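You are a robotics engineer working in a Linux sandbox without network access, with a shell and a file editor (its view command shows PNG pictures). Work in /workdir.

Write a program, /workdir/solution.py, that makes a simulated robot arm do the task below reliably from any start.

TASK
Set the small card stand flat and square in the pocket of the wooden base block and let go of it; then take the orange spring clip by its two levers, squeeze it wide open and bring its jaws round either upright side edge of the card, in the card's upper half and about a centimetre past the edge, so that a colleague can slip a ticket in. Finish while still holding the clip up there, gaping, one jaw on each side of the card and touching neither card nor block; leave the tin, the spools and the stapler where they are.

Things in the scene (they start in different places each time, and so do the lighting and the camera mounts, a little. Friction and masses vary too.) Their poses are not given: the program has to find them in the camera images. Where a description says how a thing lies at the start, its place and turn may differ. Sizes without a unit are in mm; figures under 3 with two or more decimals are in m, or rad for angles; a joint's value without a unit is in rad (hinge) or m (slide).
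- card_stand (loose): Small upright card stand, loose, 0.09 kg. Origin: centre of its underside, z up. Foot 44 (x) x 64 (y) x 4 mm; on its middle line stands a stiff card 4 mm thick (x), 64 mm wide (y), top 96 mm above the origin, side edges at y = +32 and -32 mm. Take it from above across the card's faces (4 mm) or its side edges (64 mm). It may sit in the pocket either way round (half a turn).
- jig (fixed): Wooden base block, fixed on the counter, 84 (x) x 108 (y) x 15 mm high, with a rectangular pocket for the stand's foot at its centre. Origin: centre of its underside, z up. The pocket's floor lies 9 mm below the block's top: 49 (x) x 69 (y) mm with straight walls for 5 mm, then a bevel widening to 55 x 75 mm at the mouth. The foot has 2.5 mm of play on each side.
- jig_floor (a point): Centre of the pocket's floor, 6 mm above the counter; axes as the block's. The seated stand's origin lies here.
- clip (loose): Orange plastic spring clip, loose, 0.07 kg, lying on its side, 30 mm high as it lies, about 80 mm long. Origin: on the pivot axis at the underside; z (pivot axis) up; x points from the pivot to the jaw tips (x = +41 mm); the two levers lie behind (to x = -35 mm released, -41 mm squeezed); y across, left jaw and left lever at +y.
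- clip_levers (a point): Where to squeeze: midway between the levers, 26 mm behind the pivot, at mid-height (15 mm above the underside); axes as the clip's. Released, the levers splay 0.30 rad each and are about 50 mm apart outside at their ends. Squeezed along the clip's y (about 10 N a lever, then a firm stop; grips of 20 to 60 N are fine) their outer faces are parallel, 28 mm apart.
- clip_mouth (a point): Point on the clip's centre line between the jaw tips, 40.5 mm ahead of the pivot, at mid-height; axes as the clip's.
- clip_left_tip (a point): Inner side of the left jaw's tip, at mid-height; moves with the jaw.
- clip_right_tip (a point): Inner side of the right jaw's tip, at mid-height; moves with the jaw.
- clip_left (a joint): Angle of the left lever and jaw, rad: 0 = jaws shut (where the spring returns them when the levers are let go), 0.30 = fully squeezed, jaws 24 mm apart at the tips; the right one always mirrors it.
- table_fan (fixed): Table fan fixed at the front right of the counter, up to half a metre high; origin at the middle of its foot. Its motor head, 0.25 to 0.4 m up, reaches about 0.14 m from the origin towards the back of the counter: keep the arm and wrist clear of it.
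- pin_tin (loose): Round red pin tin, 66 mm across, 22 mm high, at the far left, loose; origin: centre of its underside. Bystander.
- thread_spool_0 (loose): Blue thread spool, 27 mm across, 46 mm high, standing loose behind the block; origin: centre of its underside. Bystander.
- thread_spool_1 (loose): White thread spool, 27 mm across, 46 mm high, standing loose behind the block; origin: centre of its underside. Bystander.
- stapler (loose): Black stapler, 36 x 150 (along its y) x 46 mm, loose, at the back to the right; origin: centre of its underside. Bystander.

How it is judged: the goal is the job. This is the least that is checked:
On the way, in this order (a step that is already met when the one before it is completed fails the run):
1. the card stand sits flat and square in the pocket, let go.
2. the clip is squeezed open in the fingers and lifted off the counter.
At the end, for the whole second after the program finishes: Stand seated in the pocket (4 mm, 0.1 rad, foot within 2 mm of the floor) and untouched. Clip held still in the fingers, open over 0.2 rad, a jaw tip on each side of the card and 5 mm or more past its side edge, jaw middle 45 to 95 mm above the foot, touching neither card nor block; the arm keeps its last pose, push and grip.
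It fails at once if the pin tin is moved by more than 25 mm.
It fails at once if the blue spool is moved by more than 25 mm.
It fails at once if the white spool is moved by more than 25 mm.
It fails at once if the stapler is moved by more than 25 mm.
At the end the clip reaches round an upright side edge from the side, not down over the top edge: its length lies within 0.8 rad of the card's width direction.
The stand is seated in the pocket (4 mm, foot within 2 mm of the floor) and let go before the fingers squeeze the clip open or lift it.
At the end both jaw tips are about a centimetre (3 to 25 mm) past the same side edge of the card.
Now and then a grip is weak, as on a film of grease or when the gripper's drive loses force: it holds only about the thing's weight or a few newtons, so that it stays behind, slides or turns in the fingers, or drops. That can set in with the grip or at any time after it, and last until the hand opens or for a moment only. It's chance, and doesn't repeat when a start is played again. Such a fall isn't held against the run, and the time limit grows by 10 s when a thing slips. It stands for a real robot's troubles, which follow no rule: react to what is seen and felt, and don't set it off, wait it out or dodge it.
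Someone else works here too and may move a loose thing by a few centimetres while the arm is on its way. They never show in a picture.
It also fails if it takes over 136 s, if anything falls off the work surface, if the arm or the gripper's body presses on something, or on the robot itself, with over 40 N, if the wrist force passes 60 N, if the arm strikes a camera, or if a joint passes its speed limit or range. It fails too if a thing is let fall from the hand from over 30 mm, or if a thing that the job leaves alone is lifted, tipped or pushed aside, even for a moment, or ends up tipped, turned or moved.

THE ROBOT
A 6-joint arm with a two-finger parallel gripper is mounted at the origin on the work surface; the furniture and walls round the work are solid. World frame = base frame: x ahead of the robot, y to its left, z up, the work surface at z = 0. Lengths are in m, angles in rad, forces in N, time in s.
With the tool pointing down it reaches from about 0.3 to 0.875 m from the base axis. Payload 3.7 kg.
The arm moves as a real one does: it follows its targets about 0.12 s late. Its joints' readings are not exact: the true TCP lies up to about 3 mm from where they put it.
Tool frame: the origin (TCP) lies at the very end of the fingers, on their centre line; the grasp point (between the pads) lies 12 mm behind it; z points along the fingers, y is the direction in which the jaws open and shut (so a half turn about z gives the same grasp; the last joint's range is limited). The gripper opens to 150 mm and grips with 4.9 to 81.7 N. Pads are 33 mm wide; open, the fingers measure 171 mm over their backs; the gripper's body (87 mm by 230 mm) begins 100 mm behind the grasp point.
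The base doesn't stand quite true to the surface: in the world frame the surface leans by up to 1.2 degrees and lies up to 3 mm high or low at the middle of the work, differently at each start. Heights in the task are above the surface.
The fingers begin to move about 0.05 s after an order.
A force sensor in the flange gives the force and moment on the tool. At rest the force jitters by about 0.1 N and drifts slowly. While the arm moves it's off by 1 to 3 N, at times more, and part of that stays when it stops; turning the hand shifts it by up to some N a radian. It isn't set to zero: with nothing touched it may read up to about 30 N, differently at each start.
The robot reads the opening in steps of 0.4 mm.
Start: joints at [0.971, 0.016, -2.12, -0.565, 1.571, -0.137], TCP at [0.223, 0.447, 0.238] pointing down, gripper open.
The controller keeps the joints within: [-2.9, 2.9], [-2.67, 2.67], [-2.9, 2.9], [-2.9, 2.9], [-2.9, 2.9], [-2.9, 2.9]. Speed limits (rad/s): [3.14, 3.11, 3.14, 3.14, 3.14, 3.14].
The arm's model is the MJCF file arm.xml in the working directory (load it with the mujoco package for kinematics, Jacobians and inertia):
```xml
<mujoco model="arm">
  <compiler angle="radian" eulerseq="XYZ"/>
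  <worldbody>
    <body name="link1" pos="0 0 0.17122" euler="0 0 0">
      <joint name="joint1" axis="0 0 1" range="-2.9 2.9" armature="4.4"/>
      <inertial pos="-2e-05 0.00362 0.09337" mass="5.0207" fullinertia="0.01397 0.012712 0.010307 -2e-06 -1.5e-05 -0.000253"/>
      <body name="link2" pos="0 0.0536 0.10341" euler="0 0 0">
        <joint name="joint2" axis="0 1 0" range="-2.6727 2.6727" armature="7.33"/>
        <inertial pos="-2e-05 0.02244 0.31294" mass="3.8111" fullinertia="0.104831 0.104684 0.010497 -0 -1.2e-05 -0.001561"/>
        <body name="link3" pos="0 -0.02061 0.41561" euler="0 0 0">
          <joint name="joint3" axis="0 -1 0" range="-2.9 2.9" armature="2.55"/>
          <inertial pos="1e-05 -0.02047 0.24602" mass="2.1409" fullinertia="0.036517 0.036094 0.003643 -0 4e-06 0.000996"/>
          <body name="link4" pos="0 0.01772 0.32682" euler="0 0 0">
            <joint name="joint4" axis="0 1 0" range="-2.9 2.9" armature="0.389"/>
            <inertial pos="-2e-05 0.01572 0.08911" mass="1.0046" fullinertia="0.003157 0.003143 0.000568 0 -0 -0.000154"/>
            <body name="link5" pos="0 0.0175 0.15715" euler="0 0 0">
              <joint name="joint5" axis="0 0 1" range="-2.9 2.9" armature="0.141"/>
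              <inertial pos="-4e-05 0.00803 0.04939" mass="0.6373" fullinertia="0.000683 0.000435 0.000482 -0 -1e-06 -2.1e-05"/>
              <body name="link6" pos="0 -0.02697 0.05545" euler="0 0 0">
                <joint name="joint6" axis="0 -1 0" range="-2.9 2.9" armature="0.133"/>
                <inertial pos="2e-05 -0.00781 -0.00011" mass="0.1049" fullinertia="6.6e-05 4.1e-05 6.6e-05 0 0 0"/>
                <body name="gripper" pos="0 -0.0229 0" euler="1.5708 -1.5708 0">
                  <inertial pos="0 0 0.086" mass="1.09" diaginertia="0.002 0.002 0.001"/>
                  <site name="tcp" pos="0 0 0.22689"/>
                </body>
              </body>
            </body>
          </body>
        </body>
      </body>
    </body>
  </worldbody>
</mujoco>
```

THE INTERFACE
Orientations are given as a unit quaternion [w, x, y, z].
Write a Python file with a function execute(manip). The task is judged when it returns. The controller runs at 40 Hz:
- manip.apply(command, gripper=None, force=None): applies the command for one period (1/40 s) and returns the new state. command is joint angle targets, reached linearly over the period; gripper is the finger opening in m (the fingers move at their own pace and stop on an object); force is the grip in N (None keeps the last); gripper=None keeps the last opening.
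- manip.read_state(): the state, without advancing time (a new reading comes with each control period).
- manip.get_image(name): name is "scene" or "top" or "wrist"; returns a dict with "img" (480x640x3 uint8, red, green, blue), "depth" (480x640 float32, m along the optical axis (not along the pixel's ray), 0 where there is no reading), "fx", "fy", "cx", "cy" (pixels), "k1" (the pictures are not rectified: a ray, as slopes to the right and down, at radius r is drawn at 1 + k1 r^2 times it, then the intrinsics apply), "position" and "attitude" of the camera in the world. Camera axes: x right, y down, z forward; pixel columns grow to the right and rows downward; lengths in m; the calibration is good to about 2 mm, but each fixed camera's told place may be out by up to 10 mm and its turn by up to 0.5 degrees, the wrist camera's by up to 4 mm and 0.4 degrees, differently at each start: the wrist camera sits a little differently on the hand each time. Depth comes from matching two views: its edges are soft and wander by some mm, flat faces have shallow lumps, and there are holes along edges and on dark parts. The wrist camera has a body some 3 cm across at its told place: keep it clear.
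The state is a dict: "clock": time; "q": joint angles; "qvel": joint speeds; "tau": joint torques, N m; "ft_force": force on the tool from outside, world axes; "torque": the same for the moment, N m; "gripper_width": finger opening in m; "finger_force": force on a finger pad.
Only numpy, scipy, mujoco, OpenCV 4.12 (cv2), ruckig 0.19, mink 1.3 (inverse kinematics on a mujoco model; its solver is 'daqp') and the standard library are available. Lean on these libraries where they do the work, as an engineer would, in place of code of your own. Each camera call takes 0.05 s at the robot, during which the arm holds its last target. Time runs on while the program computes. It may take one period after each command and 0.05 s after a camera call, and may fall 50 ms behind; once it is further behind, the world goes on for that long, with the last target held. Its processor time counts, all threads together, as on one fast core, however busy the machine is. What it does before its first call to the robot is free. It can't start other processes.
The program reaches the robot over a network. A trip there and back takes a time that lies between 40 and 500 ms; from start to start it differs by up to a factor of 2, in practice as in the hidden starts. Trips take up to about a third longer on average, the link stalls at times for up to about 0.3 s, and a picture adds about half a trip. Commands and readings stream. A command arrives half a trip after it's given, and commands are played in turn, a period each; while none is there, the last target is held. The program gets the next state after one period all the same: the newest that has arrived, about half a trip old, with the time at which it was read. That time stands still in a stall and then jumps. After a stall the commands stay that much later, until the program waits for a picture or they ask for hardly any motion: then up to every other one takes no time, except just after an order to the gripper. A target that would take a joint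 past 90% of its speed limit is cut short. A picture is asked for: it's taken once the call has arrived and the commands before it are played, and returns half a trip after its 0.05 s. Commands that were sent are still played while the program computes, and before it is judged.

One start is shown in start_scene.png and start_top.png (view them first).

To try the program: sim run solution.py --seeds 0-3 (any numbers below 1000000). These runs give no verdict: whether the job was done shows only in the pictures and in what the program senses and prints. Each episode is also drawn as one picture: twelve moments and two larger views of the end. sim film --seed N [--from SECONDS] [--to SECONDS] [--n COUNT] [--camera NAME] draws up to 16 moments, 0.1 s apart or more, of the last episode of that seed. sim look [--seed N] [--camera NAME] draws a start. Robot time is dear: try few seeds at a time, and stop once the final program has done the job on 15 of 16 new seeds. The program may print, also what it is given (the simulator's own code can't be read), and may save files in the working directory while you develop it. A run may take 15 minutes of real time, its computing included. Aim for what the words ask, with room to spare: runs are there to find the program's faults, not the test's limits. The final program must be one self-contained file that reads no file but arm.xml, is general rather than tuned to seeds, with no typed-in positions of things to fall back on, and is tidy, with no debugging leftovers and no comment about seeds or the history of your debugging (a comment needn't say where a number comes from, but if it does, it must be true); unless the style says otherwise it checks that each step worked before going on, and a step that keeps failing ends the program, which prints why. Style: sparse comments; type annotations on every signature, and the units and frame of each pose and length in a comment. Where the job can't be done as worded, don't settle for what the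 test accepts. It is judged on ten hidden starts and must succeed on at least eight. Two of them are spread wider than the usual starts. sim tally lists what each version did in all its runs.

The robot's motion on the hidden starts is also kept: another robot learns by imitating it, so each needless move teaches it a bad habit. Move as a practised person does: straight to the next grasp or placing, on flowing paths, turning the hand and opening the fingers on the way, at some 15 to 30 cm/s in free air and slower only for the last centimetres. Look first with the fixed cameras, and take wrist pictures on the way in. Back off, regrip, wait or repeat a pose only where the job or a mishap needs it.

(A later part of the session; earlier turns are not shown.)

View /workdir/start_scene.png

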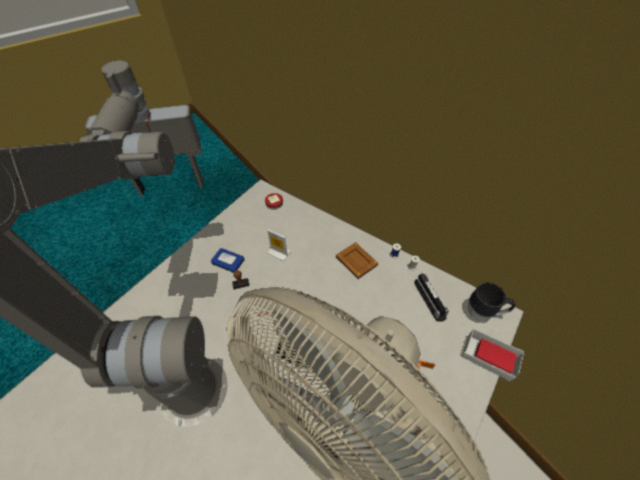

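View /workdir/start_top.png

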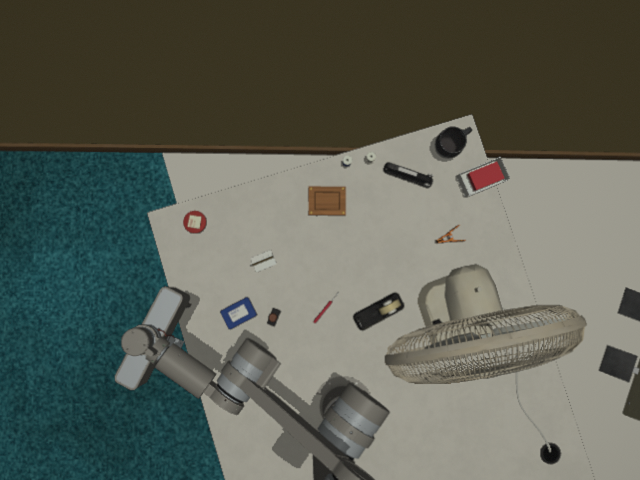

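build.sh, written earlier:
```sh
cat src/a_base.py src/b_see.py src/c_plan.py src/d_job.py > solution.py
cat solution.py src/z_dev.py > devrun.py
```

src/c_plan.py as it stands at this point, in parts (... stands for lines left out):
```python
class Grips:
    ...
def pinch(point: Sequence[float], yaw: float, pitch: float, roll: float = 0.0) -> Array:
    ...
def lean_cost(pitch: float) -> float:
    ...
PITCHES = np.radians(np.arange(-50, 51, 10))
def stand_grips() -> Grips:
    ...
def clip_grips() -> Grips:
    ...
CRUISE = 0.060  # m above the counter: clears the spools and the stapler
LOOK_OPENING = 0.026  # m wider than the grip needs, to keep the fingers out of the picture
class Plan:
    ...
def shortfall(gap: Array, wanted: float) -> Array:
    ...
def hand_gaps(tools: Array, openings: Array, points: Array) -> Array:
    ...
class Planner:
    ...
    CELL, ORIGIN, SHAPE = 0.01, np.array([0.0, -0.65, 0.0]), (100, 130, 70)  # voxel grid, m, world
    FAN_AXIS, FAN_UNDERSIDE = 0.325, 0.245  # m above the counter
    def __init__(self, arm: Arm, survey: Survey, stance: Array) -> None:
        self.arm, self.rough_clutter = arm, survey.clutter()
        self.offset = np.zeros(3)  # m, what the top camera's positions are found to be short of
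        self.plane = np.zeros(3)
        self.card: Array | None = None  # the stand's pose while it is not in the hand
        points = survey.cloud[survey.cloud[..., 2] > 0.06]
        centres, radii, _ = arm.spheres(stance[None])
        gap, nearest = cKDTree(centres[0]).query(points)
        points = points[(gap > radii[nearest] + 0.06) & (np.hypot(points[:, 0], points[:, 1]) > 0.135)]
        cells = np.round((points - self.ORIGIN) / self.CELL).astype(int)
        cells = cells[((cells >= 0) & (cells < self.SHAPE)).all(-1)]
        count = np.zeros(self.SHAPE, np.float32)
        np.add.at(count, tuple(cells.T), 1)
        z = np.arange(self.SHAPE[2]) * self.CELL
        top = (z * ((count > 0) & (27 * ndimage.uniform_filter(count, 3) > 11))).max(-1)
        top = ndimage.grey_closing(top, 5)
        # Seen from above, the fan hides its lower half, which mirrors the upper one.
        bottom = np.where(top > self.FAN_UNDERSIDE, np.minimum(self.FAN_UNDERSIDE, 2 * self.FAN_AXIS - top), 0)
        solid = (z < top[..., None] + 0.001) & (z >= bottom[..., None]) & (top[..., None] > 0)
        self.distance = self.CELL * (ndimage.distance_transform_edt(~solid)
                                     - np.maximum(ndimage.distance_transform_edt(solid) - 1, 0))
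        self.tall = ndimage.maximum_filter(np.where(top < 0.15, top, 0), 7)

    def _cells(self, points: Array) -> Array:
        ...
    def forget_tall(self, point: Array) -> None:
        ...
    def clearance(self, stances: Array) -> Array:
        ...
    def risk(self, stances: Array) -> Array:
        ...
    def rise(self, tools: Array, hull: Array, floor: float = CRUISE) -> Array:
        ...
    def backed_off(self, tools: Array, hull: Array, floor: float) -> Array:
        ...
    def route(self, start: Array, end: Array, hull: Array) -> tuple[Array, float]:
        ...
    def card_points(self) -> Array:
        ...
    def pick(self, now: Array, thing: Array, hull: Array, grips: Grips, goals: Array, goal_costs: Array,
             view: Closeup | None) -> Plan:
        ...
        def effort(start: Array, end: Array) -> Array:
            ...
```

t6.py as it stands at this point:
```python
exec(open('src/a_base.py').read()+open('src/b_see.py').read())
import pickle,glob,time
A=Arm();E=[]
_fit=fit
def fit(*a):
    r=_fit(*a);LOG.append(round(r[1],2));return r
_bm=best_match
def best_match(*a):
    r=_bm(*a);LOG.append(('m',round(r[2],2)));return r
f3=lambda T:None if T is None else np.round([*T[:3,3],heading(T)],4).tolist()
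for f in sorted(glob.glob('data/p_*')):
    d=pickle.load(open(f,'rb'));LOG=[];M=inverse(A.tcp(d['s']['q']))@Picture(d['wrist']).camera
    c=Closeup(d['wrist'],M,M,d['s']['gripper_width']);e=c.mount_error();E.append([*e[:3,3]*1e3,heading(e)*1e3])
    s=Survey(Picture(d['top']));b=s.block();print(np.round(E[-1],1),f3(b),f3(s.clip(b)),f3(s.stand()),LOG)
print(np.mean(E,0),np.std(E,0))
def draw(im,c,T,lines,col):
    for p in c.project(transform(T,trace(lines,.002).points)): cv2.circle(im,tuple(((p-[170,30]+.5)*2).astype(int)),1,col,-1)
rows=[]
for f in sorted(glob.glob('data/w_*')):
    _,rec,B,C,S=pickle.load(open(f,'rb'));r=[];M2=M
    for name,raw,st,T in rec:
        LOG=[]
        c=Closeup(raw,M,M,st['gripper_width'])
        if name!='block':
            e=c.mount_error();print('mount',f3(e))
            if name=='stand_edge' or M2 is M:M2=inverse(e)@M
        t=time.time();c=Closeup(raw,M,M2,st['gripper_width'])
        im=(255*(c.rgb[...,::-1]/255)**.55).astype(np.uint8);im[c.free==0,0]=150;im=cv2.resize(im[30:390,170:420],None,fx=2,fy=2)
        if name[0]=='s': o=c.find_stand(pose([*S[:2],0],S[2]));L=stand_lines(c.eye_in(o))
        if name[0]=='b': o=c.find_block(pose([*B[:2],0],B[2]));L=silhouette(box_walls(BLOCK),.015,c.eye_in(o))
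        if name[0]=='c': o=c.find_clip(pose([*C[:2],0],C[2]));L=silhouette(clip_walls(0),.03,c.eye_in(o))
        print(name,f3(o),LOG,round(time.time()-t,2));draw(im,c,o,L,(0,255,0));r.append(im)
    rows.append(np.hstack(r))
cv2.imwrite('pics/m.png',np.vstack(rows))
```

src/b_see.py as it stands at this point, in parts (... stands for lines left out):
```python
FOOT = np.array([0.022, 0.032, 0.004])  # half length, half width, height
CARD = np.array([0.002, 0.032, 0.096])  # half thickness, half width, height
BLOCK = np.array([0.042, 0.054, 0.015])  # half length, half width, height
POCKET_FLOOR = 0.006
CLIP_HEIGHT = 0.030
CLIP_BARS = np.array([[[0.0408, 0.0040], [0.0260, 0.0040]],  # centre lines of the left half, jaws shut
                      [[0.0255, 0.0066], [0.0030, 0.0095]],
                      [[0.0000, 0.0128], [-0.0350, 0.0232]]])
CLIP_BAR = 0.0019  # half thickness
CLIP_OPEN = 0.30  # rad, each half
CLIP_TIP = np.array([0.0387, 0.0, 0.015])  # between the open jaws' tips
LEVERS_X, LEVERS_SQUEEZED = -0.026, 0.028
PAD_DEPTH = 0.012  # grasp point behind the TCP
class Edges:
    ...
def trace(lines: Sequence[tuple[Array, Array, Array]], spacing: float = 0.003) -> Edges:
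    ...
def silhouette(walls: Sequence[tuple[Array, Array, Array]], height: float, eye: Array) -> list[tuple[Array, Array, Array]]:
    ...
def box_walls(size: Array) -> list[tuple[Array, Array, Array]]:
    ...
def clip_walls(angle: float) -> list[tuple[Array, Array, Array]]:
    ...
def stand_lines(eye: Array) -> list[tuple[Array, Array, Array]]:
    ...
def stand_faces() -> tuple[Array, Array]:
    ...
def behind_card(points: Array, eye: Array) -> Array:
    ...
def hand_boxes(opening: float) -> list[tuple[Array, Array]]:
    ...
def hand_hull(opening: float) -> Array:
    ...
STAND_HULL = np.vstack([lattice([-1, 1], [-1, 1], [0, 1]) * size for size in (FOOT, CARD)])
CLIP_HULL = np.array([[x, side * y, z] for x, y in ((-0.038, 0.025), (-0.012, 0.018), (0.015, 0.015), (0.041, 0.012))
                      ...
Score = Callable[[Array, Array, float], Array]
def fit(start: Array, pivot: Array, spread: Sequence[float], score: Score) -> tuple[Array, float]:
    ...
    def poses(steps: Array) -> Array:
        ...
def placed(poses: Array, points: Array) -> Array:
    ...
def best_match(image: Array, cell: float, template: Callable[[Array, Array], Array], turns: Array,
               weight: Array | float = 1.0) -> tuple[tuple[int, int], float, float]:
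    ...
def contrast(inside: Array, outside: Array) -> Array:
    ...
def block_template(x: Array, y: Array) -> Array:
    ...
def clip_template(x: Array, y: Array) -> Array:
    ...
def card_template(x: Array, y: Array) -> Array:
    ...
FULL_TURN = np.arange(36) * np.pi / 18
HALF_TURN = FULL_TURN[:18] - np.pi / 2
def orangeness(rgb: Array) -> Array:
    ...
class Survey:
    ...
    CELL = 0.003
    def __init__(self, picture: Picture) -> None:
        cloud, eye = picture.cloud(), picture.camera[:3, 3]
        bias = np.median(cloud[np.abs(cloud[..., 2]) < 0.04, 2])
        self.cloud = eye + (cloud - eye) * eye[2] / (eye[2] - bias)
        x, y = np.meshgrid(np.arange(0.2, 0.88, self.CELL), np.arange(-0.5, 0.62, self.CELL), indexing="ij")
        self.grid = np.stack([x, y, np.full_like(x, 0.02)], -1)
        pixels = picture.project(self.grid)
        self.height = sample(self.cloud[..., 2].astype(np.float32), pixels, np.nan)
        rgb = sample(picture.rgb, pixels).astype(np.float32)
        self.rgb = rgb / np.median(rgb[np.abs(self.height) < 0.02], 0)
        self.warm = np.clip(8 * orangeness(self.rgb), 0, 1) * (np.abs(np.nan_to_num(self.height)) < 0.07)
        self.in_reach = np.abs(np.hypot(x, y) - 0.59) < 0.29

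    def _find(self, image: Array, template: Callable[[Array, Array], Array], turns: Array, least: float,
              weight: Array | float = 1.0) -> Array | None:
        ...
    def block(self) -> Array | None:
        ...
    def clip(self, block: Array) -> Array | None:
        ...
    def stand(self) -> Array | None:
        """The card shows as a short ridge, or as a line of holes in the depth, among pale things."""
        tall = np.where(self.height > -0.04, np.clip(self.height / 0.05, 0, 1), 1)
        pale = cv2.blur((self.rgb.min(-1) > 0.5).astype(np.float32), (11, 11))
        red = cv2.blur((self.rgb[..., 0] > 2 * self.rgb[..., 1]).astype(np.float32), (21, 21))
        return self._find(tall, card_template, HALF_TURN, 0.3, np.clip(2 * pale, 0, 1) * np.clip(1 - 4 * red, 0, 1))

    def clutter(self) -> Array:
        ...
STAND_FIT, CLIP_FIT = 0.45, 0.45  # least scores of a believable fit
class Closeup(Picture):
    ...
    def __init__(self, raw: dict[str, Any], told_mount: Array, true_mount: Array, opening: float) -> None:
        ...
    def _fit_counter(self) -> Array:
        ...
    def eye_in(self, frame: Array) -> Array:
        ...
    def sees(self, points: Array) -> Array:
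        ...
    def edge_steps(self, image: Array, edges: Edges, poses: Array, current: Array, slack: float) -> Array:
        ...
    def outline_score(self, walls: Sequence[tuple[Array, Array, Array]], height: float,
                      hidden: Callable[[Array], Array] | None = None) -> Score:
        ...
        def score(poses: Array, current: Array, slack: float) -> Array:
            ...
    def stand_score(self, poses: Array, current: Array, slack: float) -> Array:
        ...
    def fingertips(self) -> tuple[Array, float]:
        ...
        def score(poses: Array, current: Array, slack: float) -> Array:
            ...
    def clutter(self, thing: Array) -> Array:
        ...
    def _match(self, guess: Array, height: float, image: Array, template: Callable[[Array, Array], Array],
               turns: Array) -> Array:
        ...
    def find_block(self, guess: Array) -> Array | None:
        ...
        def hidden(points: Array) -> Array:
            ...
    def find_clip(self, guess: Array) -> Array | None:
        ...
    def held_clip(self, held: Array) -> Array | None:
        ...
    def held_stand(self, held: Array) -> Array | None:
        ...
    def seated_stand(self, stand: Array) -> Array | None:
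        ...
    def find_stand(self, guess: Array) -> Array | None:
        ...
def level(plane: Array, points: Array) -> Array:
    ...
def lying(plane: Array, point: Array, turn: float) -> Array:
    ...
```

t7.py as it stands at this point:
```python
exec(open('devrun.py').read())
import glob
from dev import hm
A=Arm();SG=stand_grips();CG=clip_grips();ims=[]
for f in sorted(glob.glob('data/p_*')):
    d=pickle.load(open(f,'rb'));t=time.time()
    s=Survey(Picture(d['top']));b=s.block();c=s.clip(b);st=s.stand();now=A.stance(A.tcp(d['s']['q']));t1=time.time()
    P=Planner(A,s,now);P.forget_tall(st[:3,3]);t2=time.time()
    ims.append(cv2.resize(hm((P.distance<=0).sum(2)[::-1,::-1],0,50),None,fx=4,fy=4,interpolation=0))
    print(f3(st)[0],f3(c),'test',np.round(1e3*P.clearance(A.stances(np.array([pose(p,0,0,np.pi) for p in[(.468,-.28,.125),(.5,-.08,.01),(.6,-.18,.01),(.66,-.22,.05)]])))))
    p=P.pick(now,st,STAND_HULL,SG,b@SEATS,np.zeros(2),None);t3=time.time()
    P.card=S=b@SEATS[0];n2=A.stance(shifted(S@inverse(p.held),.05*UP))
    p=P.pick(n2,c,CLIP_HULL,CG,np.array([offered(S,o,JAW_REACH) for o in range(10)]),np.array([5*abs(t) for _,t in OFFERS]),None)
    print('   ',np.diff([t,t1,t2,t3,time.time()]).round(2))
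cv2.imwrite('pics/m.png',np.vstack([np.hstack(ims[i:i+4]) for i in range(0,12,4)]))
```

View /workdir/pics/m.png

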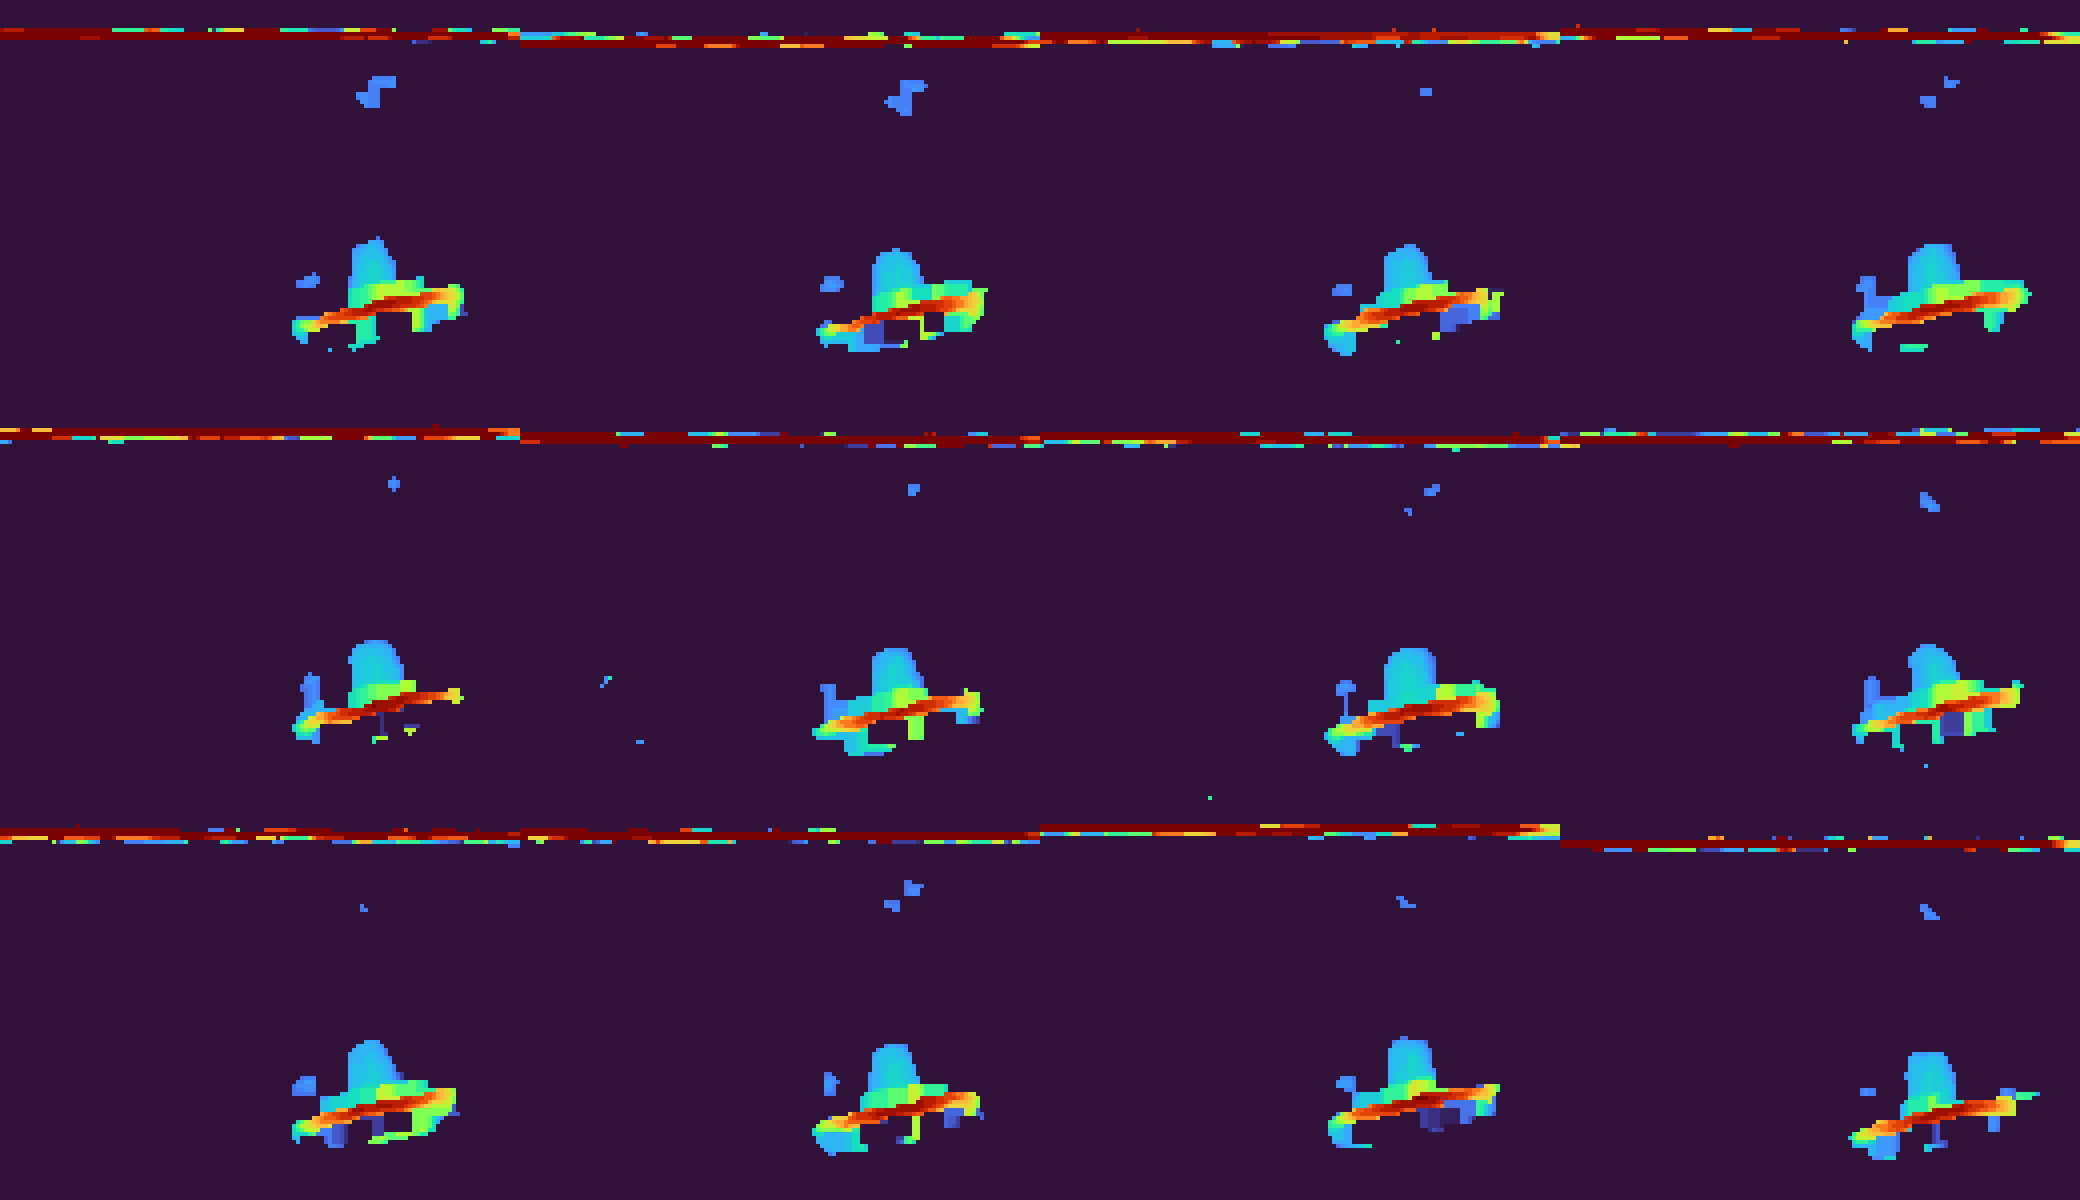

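```bash
cd /workdir; python - <<'E'
s=open('src/c_plan.py').read()
s=s.replace('''        top = ndimage.grey_closing(top, 5)
        # Seen from above, the fan hides its lower half, which mirrors the upper one.
''','''        # The fan's grilles give no depth: they bulge some 5 cm from its rim. Its lower half mirrors the upper one.
        aside = np.hypot(*np.mgrid[-5:6, -5:6]) / 5
        rim = np.where((top > 0.45) & (top < 0.62), top, 0)
        grille = ndimage.grey_dilation(rim, footprint=aside <= 1, structure=-0.11 * aside**2)
        top = np.maximum(ndimage.grey_closing(top, 3), grille)
''')
open('src/c_plan.py','w').write(s)
s=open('src/b_see.py').read()
s=s.replace('''        return self._find(tall, card_template, HALF_TURN, 0.3, np.clip(2 * pale, 0, 1) * np.clip(1 - 4 * red, 0, 1))
''','''        stand = self._find(tall, card_template, HALF_TURN, 0.3, np.clip(2 * pale, 0, 1) * np.clip(1 - 4 * red, 0, 1))
        parallax = 0.04 / self.eye[2]  # the ridge lies about 4 cm above the map
        return None if stand is None else shifted(stand, parallax * (self.eye - stand[:3, 3]) * [1, 1, 0])
''')
s=s.replace("        x, y = np.meshgrid(np.arange(0.2, 0.88","        self.eye = eye\n        x, y = np.meshgrid(np.arange(0.2, 0.88")
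open('src/b_see.py','w').write(s)
E
sh build.sh; python t7.py | grep -v '^    \['; sim run devrun.py --seeds 0-3
```

```text
[492.4, 325.6, 0.0] ([545.0, -137.0, 0.0], [-0.349, 0.0, 0.0]) test [-72. -12.  11.   9.]
   pick ([1.571, 0.0, -0.0], np.int64(0), np.float64(0.044), [169.0, 167.0, 58.0]) 
   pick ([-0.0, 0.349, -0.0], np.int64(5), np.float64(0.066), [40.0, 26.0, 62.0]) 
[445.1, 302.4, 0.0] ([557.0, -122.0, 0.0], [-1.571, 0.0, 0.0]) test [-56.  -6.  26.  29.]
   pick ([1.571, 0.0, -0.0], np.int64(1), np.float64(0.044), [172.0, 168.0, 114.0]) 
   pick ([0.0, 0.0, -0.0], np.int64(5), np.float64(0.066), [51.0, 48.0, 83.0]) 
[560.9, 311.6, 0.0] ([530.0, -212.0, 0.0], [2.094, 0.0, 0.0]) test [-73. -21.   0.  15.]
   pick ([1.571, 0.175, -0.0], np.int64(0), np.float64(0.044), [153.0, 148.0, 40.0]) 
   pick ([-0.114, 0.339, 0.255], np.int64(5), np.float64(0.066), [33.0, 21.0, 24.0]) 
[510.5, 296.7, 0.0] ([647.0, -23.0, 0.0], [-1.222, 0.0, 0.0]) test [-66. -19.   9.  19.]
   pick ([1.571, 0.175, -0.0], np.int64(0), np.float64(0.044), [174.0, 171.0, 57.0]) 
   pick ([0.0, 0.0, -0.0], np.int64(0), np.float64(0.066), [116.0, 96.0, 89.0]) 
[575.2, -158.8, 0.0] ([512.0, 274.0, 0.0], [0.349, 0.0, 0.0]) test [-73. -25.   9.   8.]
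   pick ([-1.571, -0.175, -0.0], np.int64(0), np.float64(0.044), [55.0, 44.0, 75.0]) 
   pick ([0.0, 0.0, -0.0], np.int64(0), np.float64(0.066), [141.0, 156.0, 98.0]) 
[480.6, -244.1, 0.0] ([533.0, 319.0, 0.0], [-2.618, 0.0, 0.0]) test [-61. -12.  19.  23.]
   pick ([-1.571, 0.698, 0.0], np.int64(1), np.float64(0.044), [56.0, 50.0, 115.0]) 
   pick ([0.2, 0.0, -0.0], np.int64(0), np.float64(0.066), [167.0, 158.0, 125.0]) 
[569.5, 232.4, 0.0] ([611.0, -203.0, 0.0], [1.396, 0.0, 0.0]) test [-67. -19.   9.  19.]
   pick ([1.571, 0.0, -0.0], np.int64(0), np.float64(0.044), [138.0, 135.0, 57.0]) 
   pick ([-0.0, 0.349, -0.0], np.int64(5), np.float64(0.066), [38.0, 38.0, 64.0]) 
[580.4, 231.8, 0.0] ([467.0, -38.0, 0.0], [0.0, 0.0, 0.0]) test [-64. -10.   9.  15.]
   pick ([1.571, 0.0, -0.0], np.int64(0), np.float64(0.044), [147.0, 135.0, 44.0]) 
   pick ([0.0, 0.349, -0.0], np.int64(5), np.float64(0.066), [47.0, 40.0, 49.0]) 
[434.4, 275.9, 0.0] ([473.0, -206.0, 0.0], [0.698, 0.0, 0.0]) test [-70. -21.   6.   8.]
   pick ([-1.571, -0.175, -0.0], np.int64(0), np.float64(0.044), [145.0, 130.0, 48.0]) 
   pick ([0.0, 0.698, -0.0], np.int64(5), np.float64(0.066), [60.0, 45.0, 89.0]) 
[521.9, -272.6, 0.0] ([368.0, 421.0, 0.0], [1.396, 0.0, 0.0]) test [-69. -20.  15.  15.]
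   pick ([1.571, 0.524, -0.0], np.int64(0), np.float64(0.044), [59.0, 22.0, 155.0]) 
   pick ([0.0, -0.175, -0.0], np.int64(0), np.float64(0.066), [109.0, 140.0, 154.0]) 
[630.9, -202.1, 0.0] ([374.0, 427.0, 0.0], [-2.618, 0.0, 0.0]) test [-79. -38.   2.  -4.]
   pick ([1.571, 0.349, -0.0], np.int64(0), np.float64(0.044), [34.0, 36.0, 31.0]) 
   pick ([-0.1, 0.0, -0.0], np.int64(0), np.float64(0.066), [182.0, 184.0, 29.0]) 
[582.9, -143.2, 0.0] ([455.0, 208.0, 0.0], [-1.92, 0.0, 0.0]) test [-56. -10.   9.  19.]
   pick ([-1.571, 0.0, -0.0], np.int64(0), np.float64(0.044), [47.0, 28.0, 41.0]) 
   pick ([0.0, 0.0, -0.0], np.int64(0), np.float64(0.066), [135.0, 126.0, 107.0]) 
seed 0: ran (21.24 s, 1.63 s of it while the program computed)
  peaks (forces smoothed over 0.04 s; joint_speed as a share of its limit): {'wrist_N': 5.88, 'joint_speed': 0.54}
  printed:
    data/r_1799216856.462.pkl
       pick ([1.571, 0.175, -0.0], np.int64(0), np.float64(0.044), [174.0, 171.0, 57.0]) 
       fingertips [-1.3, 1.0, -0.8] [0.7]
       find_stand (([510.9, 295.9, 5.5], [0.048, 0.005, 0.007]), 'd', [0.5, -0.8, 5.5]) [0.77]
       pick ([1.571, 0.175, -0.0], np.int64(0), np.float64(0.044), [173.0, 171.0, 57.0]) 
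       grip (True, 5.6333, 0.0049, 22.0) 
       held_stand ([-0.1, -0.4, -4.2], [0.0, 0.004, -0.001]) [0.83]
       find_block (([494.9, 28.8, 2.7], [-0.484, 0.01, 0.006]), 'd', [-5.1, -5.2, 2.7]) [0.85]
       find_block (([495.1, 28.8, 2.7], [-0.484, 0.01, 0.006]), 'd', [0.2, -0.0, -0.0]) [0.83]
       find_stand (([494.5, 29.0, 8.7], [-0.486, 0.019, -0.002]), 'd', [-0.5, 0.3, -0.1]) [0.78]
       is_seated ([-0.7, -0.1, 5.9], [-0.003, 0.009, -0.007]) 
     10.9 s: the stand is seated
       pick ([0.0, 0.0, -0.0], np.int64(0), np.float64(0.066), [117.0, 99.0, 91.0]) 
       find_clip (([644.3, -24.5, 1.6], [-1.288, 0.007, 0.007]), 'd', [2.2, 3.7, 1.6]) [0.88]
       pick ([-0.0, 0.0, -0.0], np.int64(0), np.float64(0.066), [112.0, 99.0, 91.0]) 
       grip (True, 15.7333, 0.0268, 37.7) 
       held_clip ([4.7, -0.7, 0.8], [-0.009, 0.045, -0.0]) [0.81]
       seated_stand (([496.2, 32.5, 8.4], [-0.477, 0.019, -0.001]), 'd', [1.7, 3.4, -0.2]) [0.67]
       held_clip ([-0.8, 0.1, -0.8], [0.004, 0.031, -0.0]) [0.79]
       seated_stand (([496.0, 32.0, 8.2], [-0.461, 0.019, -0.001]), 'd', [-0.2, -0.5, -0.2]) [0.67]
     19.6 s: the open clip is round the card's edge
seed 1: ran (72.31 s, 3.59 s of it while the program computed)
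  peaks (forces smoothed over 0.04 s; joint_speed as a share of its limit): {'wrist_N': 11.34, 'joint_speed': 0.48}
  printed:
    data/r_1799216856.779.pkl
       pick ([1.571, 0.175, -0.0], np.int64(0), np.float64(0.044), [153.0, 148.0, 40.0]) 
       fingertips [-0.3, -2.5, -1.3] [0.84]
       find_stand (([571.7, 296.0, -0.4], [-0.619, 0.012, -0.013]), 'd', [10.8, -15.6, -0.4]) [0.77]
       pick ([1.571, 0.175, -0.0], np.int64(0), np.float64(0.044), [140.0, 134.0, 40.0]) 
       grip (True, 5.9, 0.0049, 22.0) 
       held_stand ([0.3, 0.5, -0.5], [-0.011, 0.0, 0.006]) [0.79]
       find_block (([417.3, 109.3, 2.8], [0.447, 0.019, 0.002]), 'd', [10.3, -20.7, 2.8]) [0.7]
       find_block (([417.3, 109.3, 2.6], [0.449, 0.02, 0.002]), 'd', [0.1, -0.0, -0.2]) [0.72]
       find_stand (([417.9, 108.6, 8.6], [0.455, 0.02, 0.001]), 'd', [0.5, -0.8, -0.2]) [0.82]
       is_seated ([0.1, -0.9, 6.0], [0.005, -0.0, -0.002]) 
     11.3 s: the stand is seated
       pick ([-0.114, 0.339, 0.255], np.int64(5), np.float64(0.066), [38.0, 23.0, 36.0]) 
       find_clip (([539.2, -232.1, 1.1], [2.1, -0.006, 0.022]), 'd', [-1.1, 0.5, 1.1]) [0.68, 0.77]
       pick ([-0.114, 0.339, 0.255], np.int64(5), np.float64(0.066), [41.0, 27.0, 36.0]) 
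       grip (True, 16.5417, 0.0297, 34.1) 
       held_clip None [0.28, 0.27]
     19.1 s: the clip slipped
       pick ([-0.114, 0.339, 0.255], np.int64(5), np.float64(0.066), [42.0, 27.0, 36.0]) 
       find_clip (([536.7, -232.7, 1.2], [2.054, -0.005, 0.022]), 'd', [-2.5, -0.6, 0.1]) [0.67, 0.76]
       pick ([-0.114, 0.339, 0.255], np.int64(5), np.float64(0.066), [40.0, 28.0, 36.0]) 
       grip (True, 28.025, 0.0297, 34.1) 
       held_clip None [0.25, 0.26]
     30.6 s: the clip slipped
       pick ([-0.114, 0.339, 0.255], np.int64(5), np.float64(0.066), [40.0, 28.0, 36.0]) 
       find_clip (([534.1, -233.2, 1.2], [2.01, -0.004, 0.022]), 'd', [-2.6, -0.5, 0.0]) [0.67, 0.76]
       pick ([-0.114, 0.339, 0.255], np.int64(5), np.float64(0.066), [38.0, 28.0, 36.0]) 
       grip (True, 39.5333, 0.0297, 34.1) 
       held_clip None [0.26, 0.26]
     42.2 s: the clip slipped
       pick ([-0.114, 0.339, 0.255], np.int64(5), np.float64(0.066), [38.0, 28.0, 36.0]) 
       find_clip (([531.5, -233.8, 1.3], [1.966, -0.004, 0.022]), 'd', [-2.5, -0.6, 0.1]) [0.67, 0.76]
       pick ([-0.114, 0.339, 0.255], np.int64(5), np.float64(0.066), [36.0, 28.0, 36.0]) 
       grip (True, 51.15, 0.0297, 34.1) 
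       held_clip None [0.18, 0.27]
     53.7 s: the clip slipped
       pick ([-0.114, 0.339, 0.255], np.int64(5), np.float64(0.066), [36.0, 28.0, 36.0]) 
       find_clip (([529.0, -234.1, 1.3], [1.921, -0.003, 0.022]), 'd', [-2.6, -0.3, 0.0]) [0.67, 0.76]
       pick ([-0.014, 0.339, 0.255], np.int64(5), np.float64(0.066), [35.0, 20.0, 36.0]) 
       grip (True, 62.7083, 0.0282, 35.9) 
       held_clip None [0.24, 0.28]
     65.2 s: the clip slipped
    Giving up: the clip keeps slipping
seed 2: ran (21.67 s, 1.77 s of it while the program computed)
  peaks (forces smoothed over 0.04 s; joint_speed as a share of its limit): {'wrist_N': 6.58, 'joint_speed': 0.54}; upsets: ['card_stand was moved 19 mm at 3.0 s']
  printed:
    data/r_1799216856.715.pkl
       pick ([1.571, 0.0, -0.0], np.int64(0), np.float64(0.044), [169.0, 167.0, 58.0]) 
       fingertips [-1.4, 1.1, 0.1] [0.83]
       find_stand (([500.2, 310.0, 0.7], [-0.474, -0.002, 0.013]), 'd', [7.8, -15.5, 0.7]) [0.84]
       pick ([1.571, 0.0, -0.0], np.int64(0), np.float64(0.044), [167.0, 165.0, 58.0]) 
       grip (True, 5.85, 0.0049, 22.0) 
       held_stand ([0.6, -0.3, -0.5], [0.007, -0.002, 0.002]) [0.88]
       find_block (([508.5, 55.8, -2.8], [-0.412, -0.001, 0.012]), 'd', [-6.5, -8.2, -2.8]) [0.89]
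       find_block (([508.2, 56.0, -2.9], [-0.414, -0.001, 0.011]), 'd', [-0.2, 0.3, -0.0]) [0.87]
       find_stand (([505.9, 56.1, 3.3], [-0.465, 0.026, -0.0]), 'd', [-2.5, 0.4, 0.1]) [0.78]
       is_seated ([-2.1, -0.8, 6.1], [-0.051, 0.027, -0.012]) 
     11.4 s: the stand is seated
       pick ([-0.0, 0.349, -0.0], np.int64(5), np.float64(0.066), [40.0, 29.0, 67.0]) 
       find_clip (([535.9, -143.9, -4.6], [-0.418, -0.0, 0.007]), 'd', [-2.4, 1.1, -4.6]) [0.9]
       pick ([0.0, 0.349, -0.0], np.int64(5), np.float64(0.066), [36.0, 25.0, 67.0]) 
       grip (True, 15.8667, 0.0268, 37.9) 
       held_clip ([6.1, -0.2, 3.4], [0.008, 0.03, 0.003]) [0.66]
       seated_stand (([505.2, 55.4, 4.5], [-0.407, 0.026, 0.001]), 'd', [-0.8, -0.7, 1.2]) [0.71]
       held_clip ([0.4, 0.1, 0.6], [0.007, 0.006, 0.002]) [0.61, 0.63]
       seated_stand (([504.9, 55.0, 4.3], [-0.384, 0.026, 0.002]), 'd', [-0.3, -0.3, -0.2]) [0.67]
     19.9 s: the open clip is round the card's edge
seed 3: ran (22.76 s, 1.61 s of it while the program computed)
  peaks (forces smoothed over 0.04 s; joint_speed as a share of its limit): {'wrist_N': 6.01, 'joint_speed': 0.35}; upsets: ['card_stand was moved 25 mm at 2.6 s']
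  printed:
    data/r_1799216856.479.pkl
       pick ([1.571, 0.0, -0.0], np.int64(1), np.float64(0.044), [172.0, 168.0, 114.0]) 
       fingertips [1.4, 0.2, -2.2] [0.87]
       find_stand (([437.6, 329.4, -2.0], [-1.498, 0.004, 0.021]), 'd', [-7.5, 27.0, -2.0]) [0.74]
       pick ([1.571, 0.0, -0.0], np.int64(1), np.float64(0.044), [176.0, 171.0, 114.0]) 
       grip (True, 6.0083, 0.0049, 22.0) 
       held_stand ([-0.5, -1.3, -0.7], [-0.015, 0.005, -0.005]) [0.74]
       find_block (([576.6, 93.5, -0.7], [0.08, -0.024, -0.0]), 'd', [4.6, 11.5, -0.7]) [0.82]
       find_block (([576.3, 93.4, -0.7], [0.081, -0.024, -0.0]), 'd', [-0.3, -0.1, -0.0]) [0.82]
       find_stand (([576.6, 94.0, 5.3], [-3.053, 0.032, 0.007]), 'd', [0.2, 0.5, -0.0]) [0.75]
       is_seated ([0.5, 0.5, 6.0], [-3.134, 0.008, 0.006]) 
     11.9 s: the stand is seated
       pick ([0.0, 0.0, -0.0], np.int64(5), np.float64(0.066), [52.0, 48.0, 138.0]) 
       find_clip (([559.4, -111.2, -2.1], [-1.619, 0.002, 0.023]), 'd', [-1.9, -0.7, -2.1]) [0.92]
       pick ([-0.0, 0.0, -0.0], np.int64(5), np.float64(0.066), [44.0, 41.0, 138.0]) 
       grip (True, 16.3, 0.0268, 37.9) 
       held_clip ([4.4, -0.3, 0.3], [-0.0, 0.053, -0.0]) [0.82]
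       seated_stand (([577.0, 96.2, 5.7], [-3.039, 0.032, 0.007]), 'd', [0.4, 2.2, 0.4]) [0.75]
       held_clip ([0.7, -0.0, -0.5], [-0.003, -0.023, 0.0]) [0.8]
       seated_stand (([576.5, 96.6, 5.8], [-3.038, 0.032, 0.007]), 'd', [-0.5, 0.4, 0.1]) [0.71]
     21.0 s: the open clip is round the card's edge
seed 0 drawn, picture: /workdir/pics/film_19_0.png
seed 1 drawn, picture: /workdir/pics/film_19_1.png
seed 2 drawn, picture: /workdir/pics/film_19_2.png
seed 3 drawn, picture: /workdir/pics/film_19_3.png
4 run
```

```bash
cd /workdir; cat > show.py <<'E'
import sys;exec(open('solution.py').read())
import pickle
rows=[]
for f in sys.argv[1:]:
    f,_,sel=f.partition(':')
    R=pickle.load(open(f,'rb'));ims=[]
    for i,(n,raw,st) in enumerate(R['pics']):
        if i<2 or n!='wrist':continue
        p=Picture(raw);im=np.ascontiguousarray((255*(p.rgb[...,::-1]/255)**.6).astype(np.uint8));im=cv2.resize(im,None,fx=1.25,fy=1.25)
        for j,name,cam,tool,r in R['fits']:
            if j!=i or r is None or name=='fingertips':continue
            p.camera=cam;T=tool@r if name.startswith('held') else r;eye=transform(inverse(T),cam[:3,3])
            L=stand_lines(eye) if 'stand' in name else silhouette(box_walls(BLOCK),.015,eye) if 'block' in name else silhouette(clip_walls(.3*('held' in name)),.03,eye)
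            for u in p.project(transform(T,trace(L,.003).points)): cv2.circle(im,tuple(((u+.5)*1.25).astype(int)),1,(0,255,0),-1)
        im=im[:470,160:560].copy();cv2.putText(im,f"{i} {st['clock']:.1f}",(5,20),0,.6,(0,0,255),2);ims.append(im)
    ims=ims[slice(*map(int,sel.split('-')))] if sel else ims[:6]
    while len(ims)%6: ims.append(ims[0]*0)
    rows+=[np.hstack(ims[k:k+6]) for k in range(0,len(ims),6)]
cv2.imwrite('pics/m.png',np.vstack(rows))
E
python show.py data/r_1799216856.{462,779,715,479}.pkl
```

View /workdir/pics/m.png

View /workdir/pics/film_19_2.png

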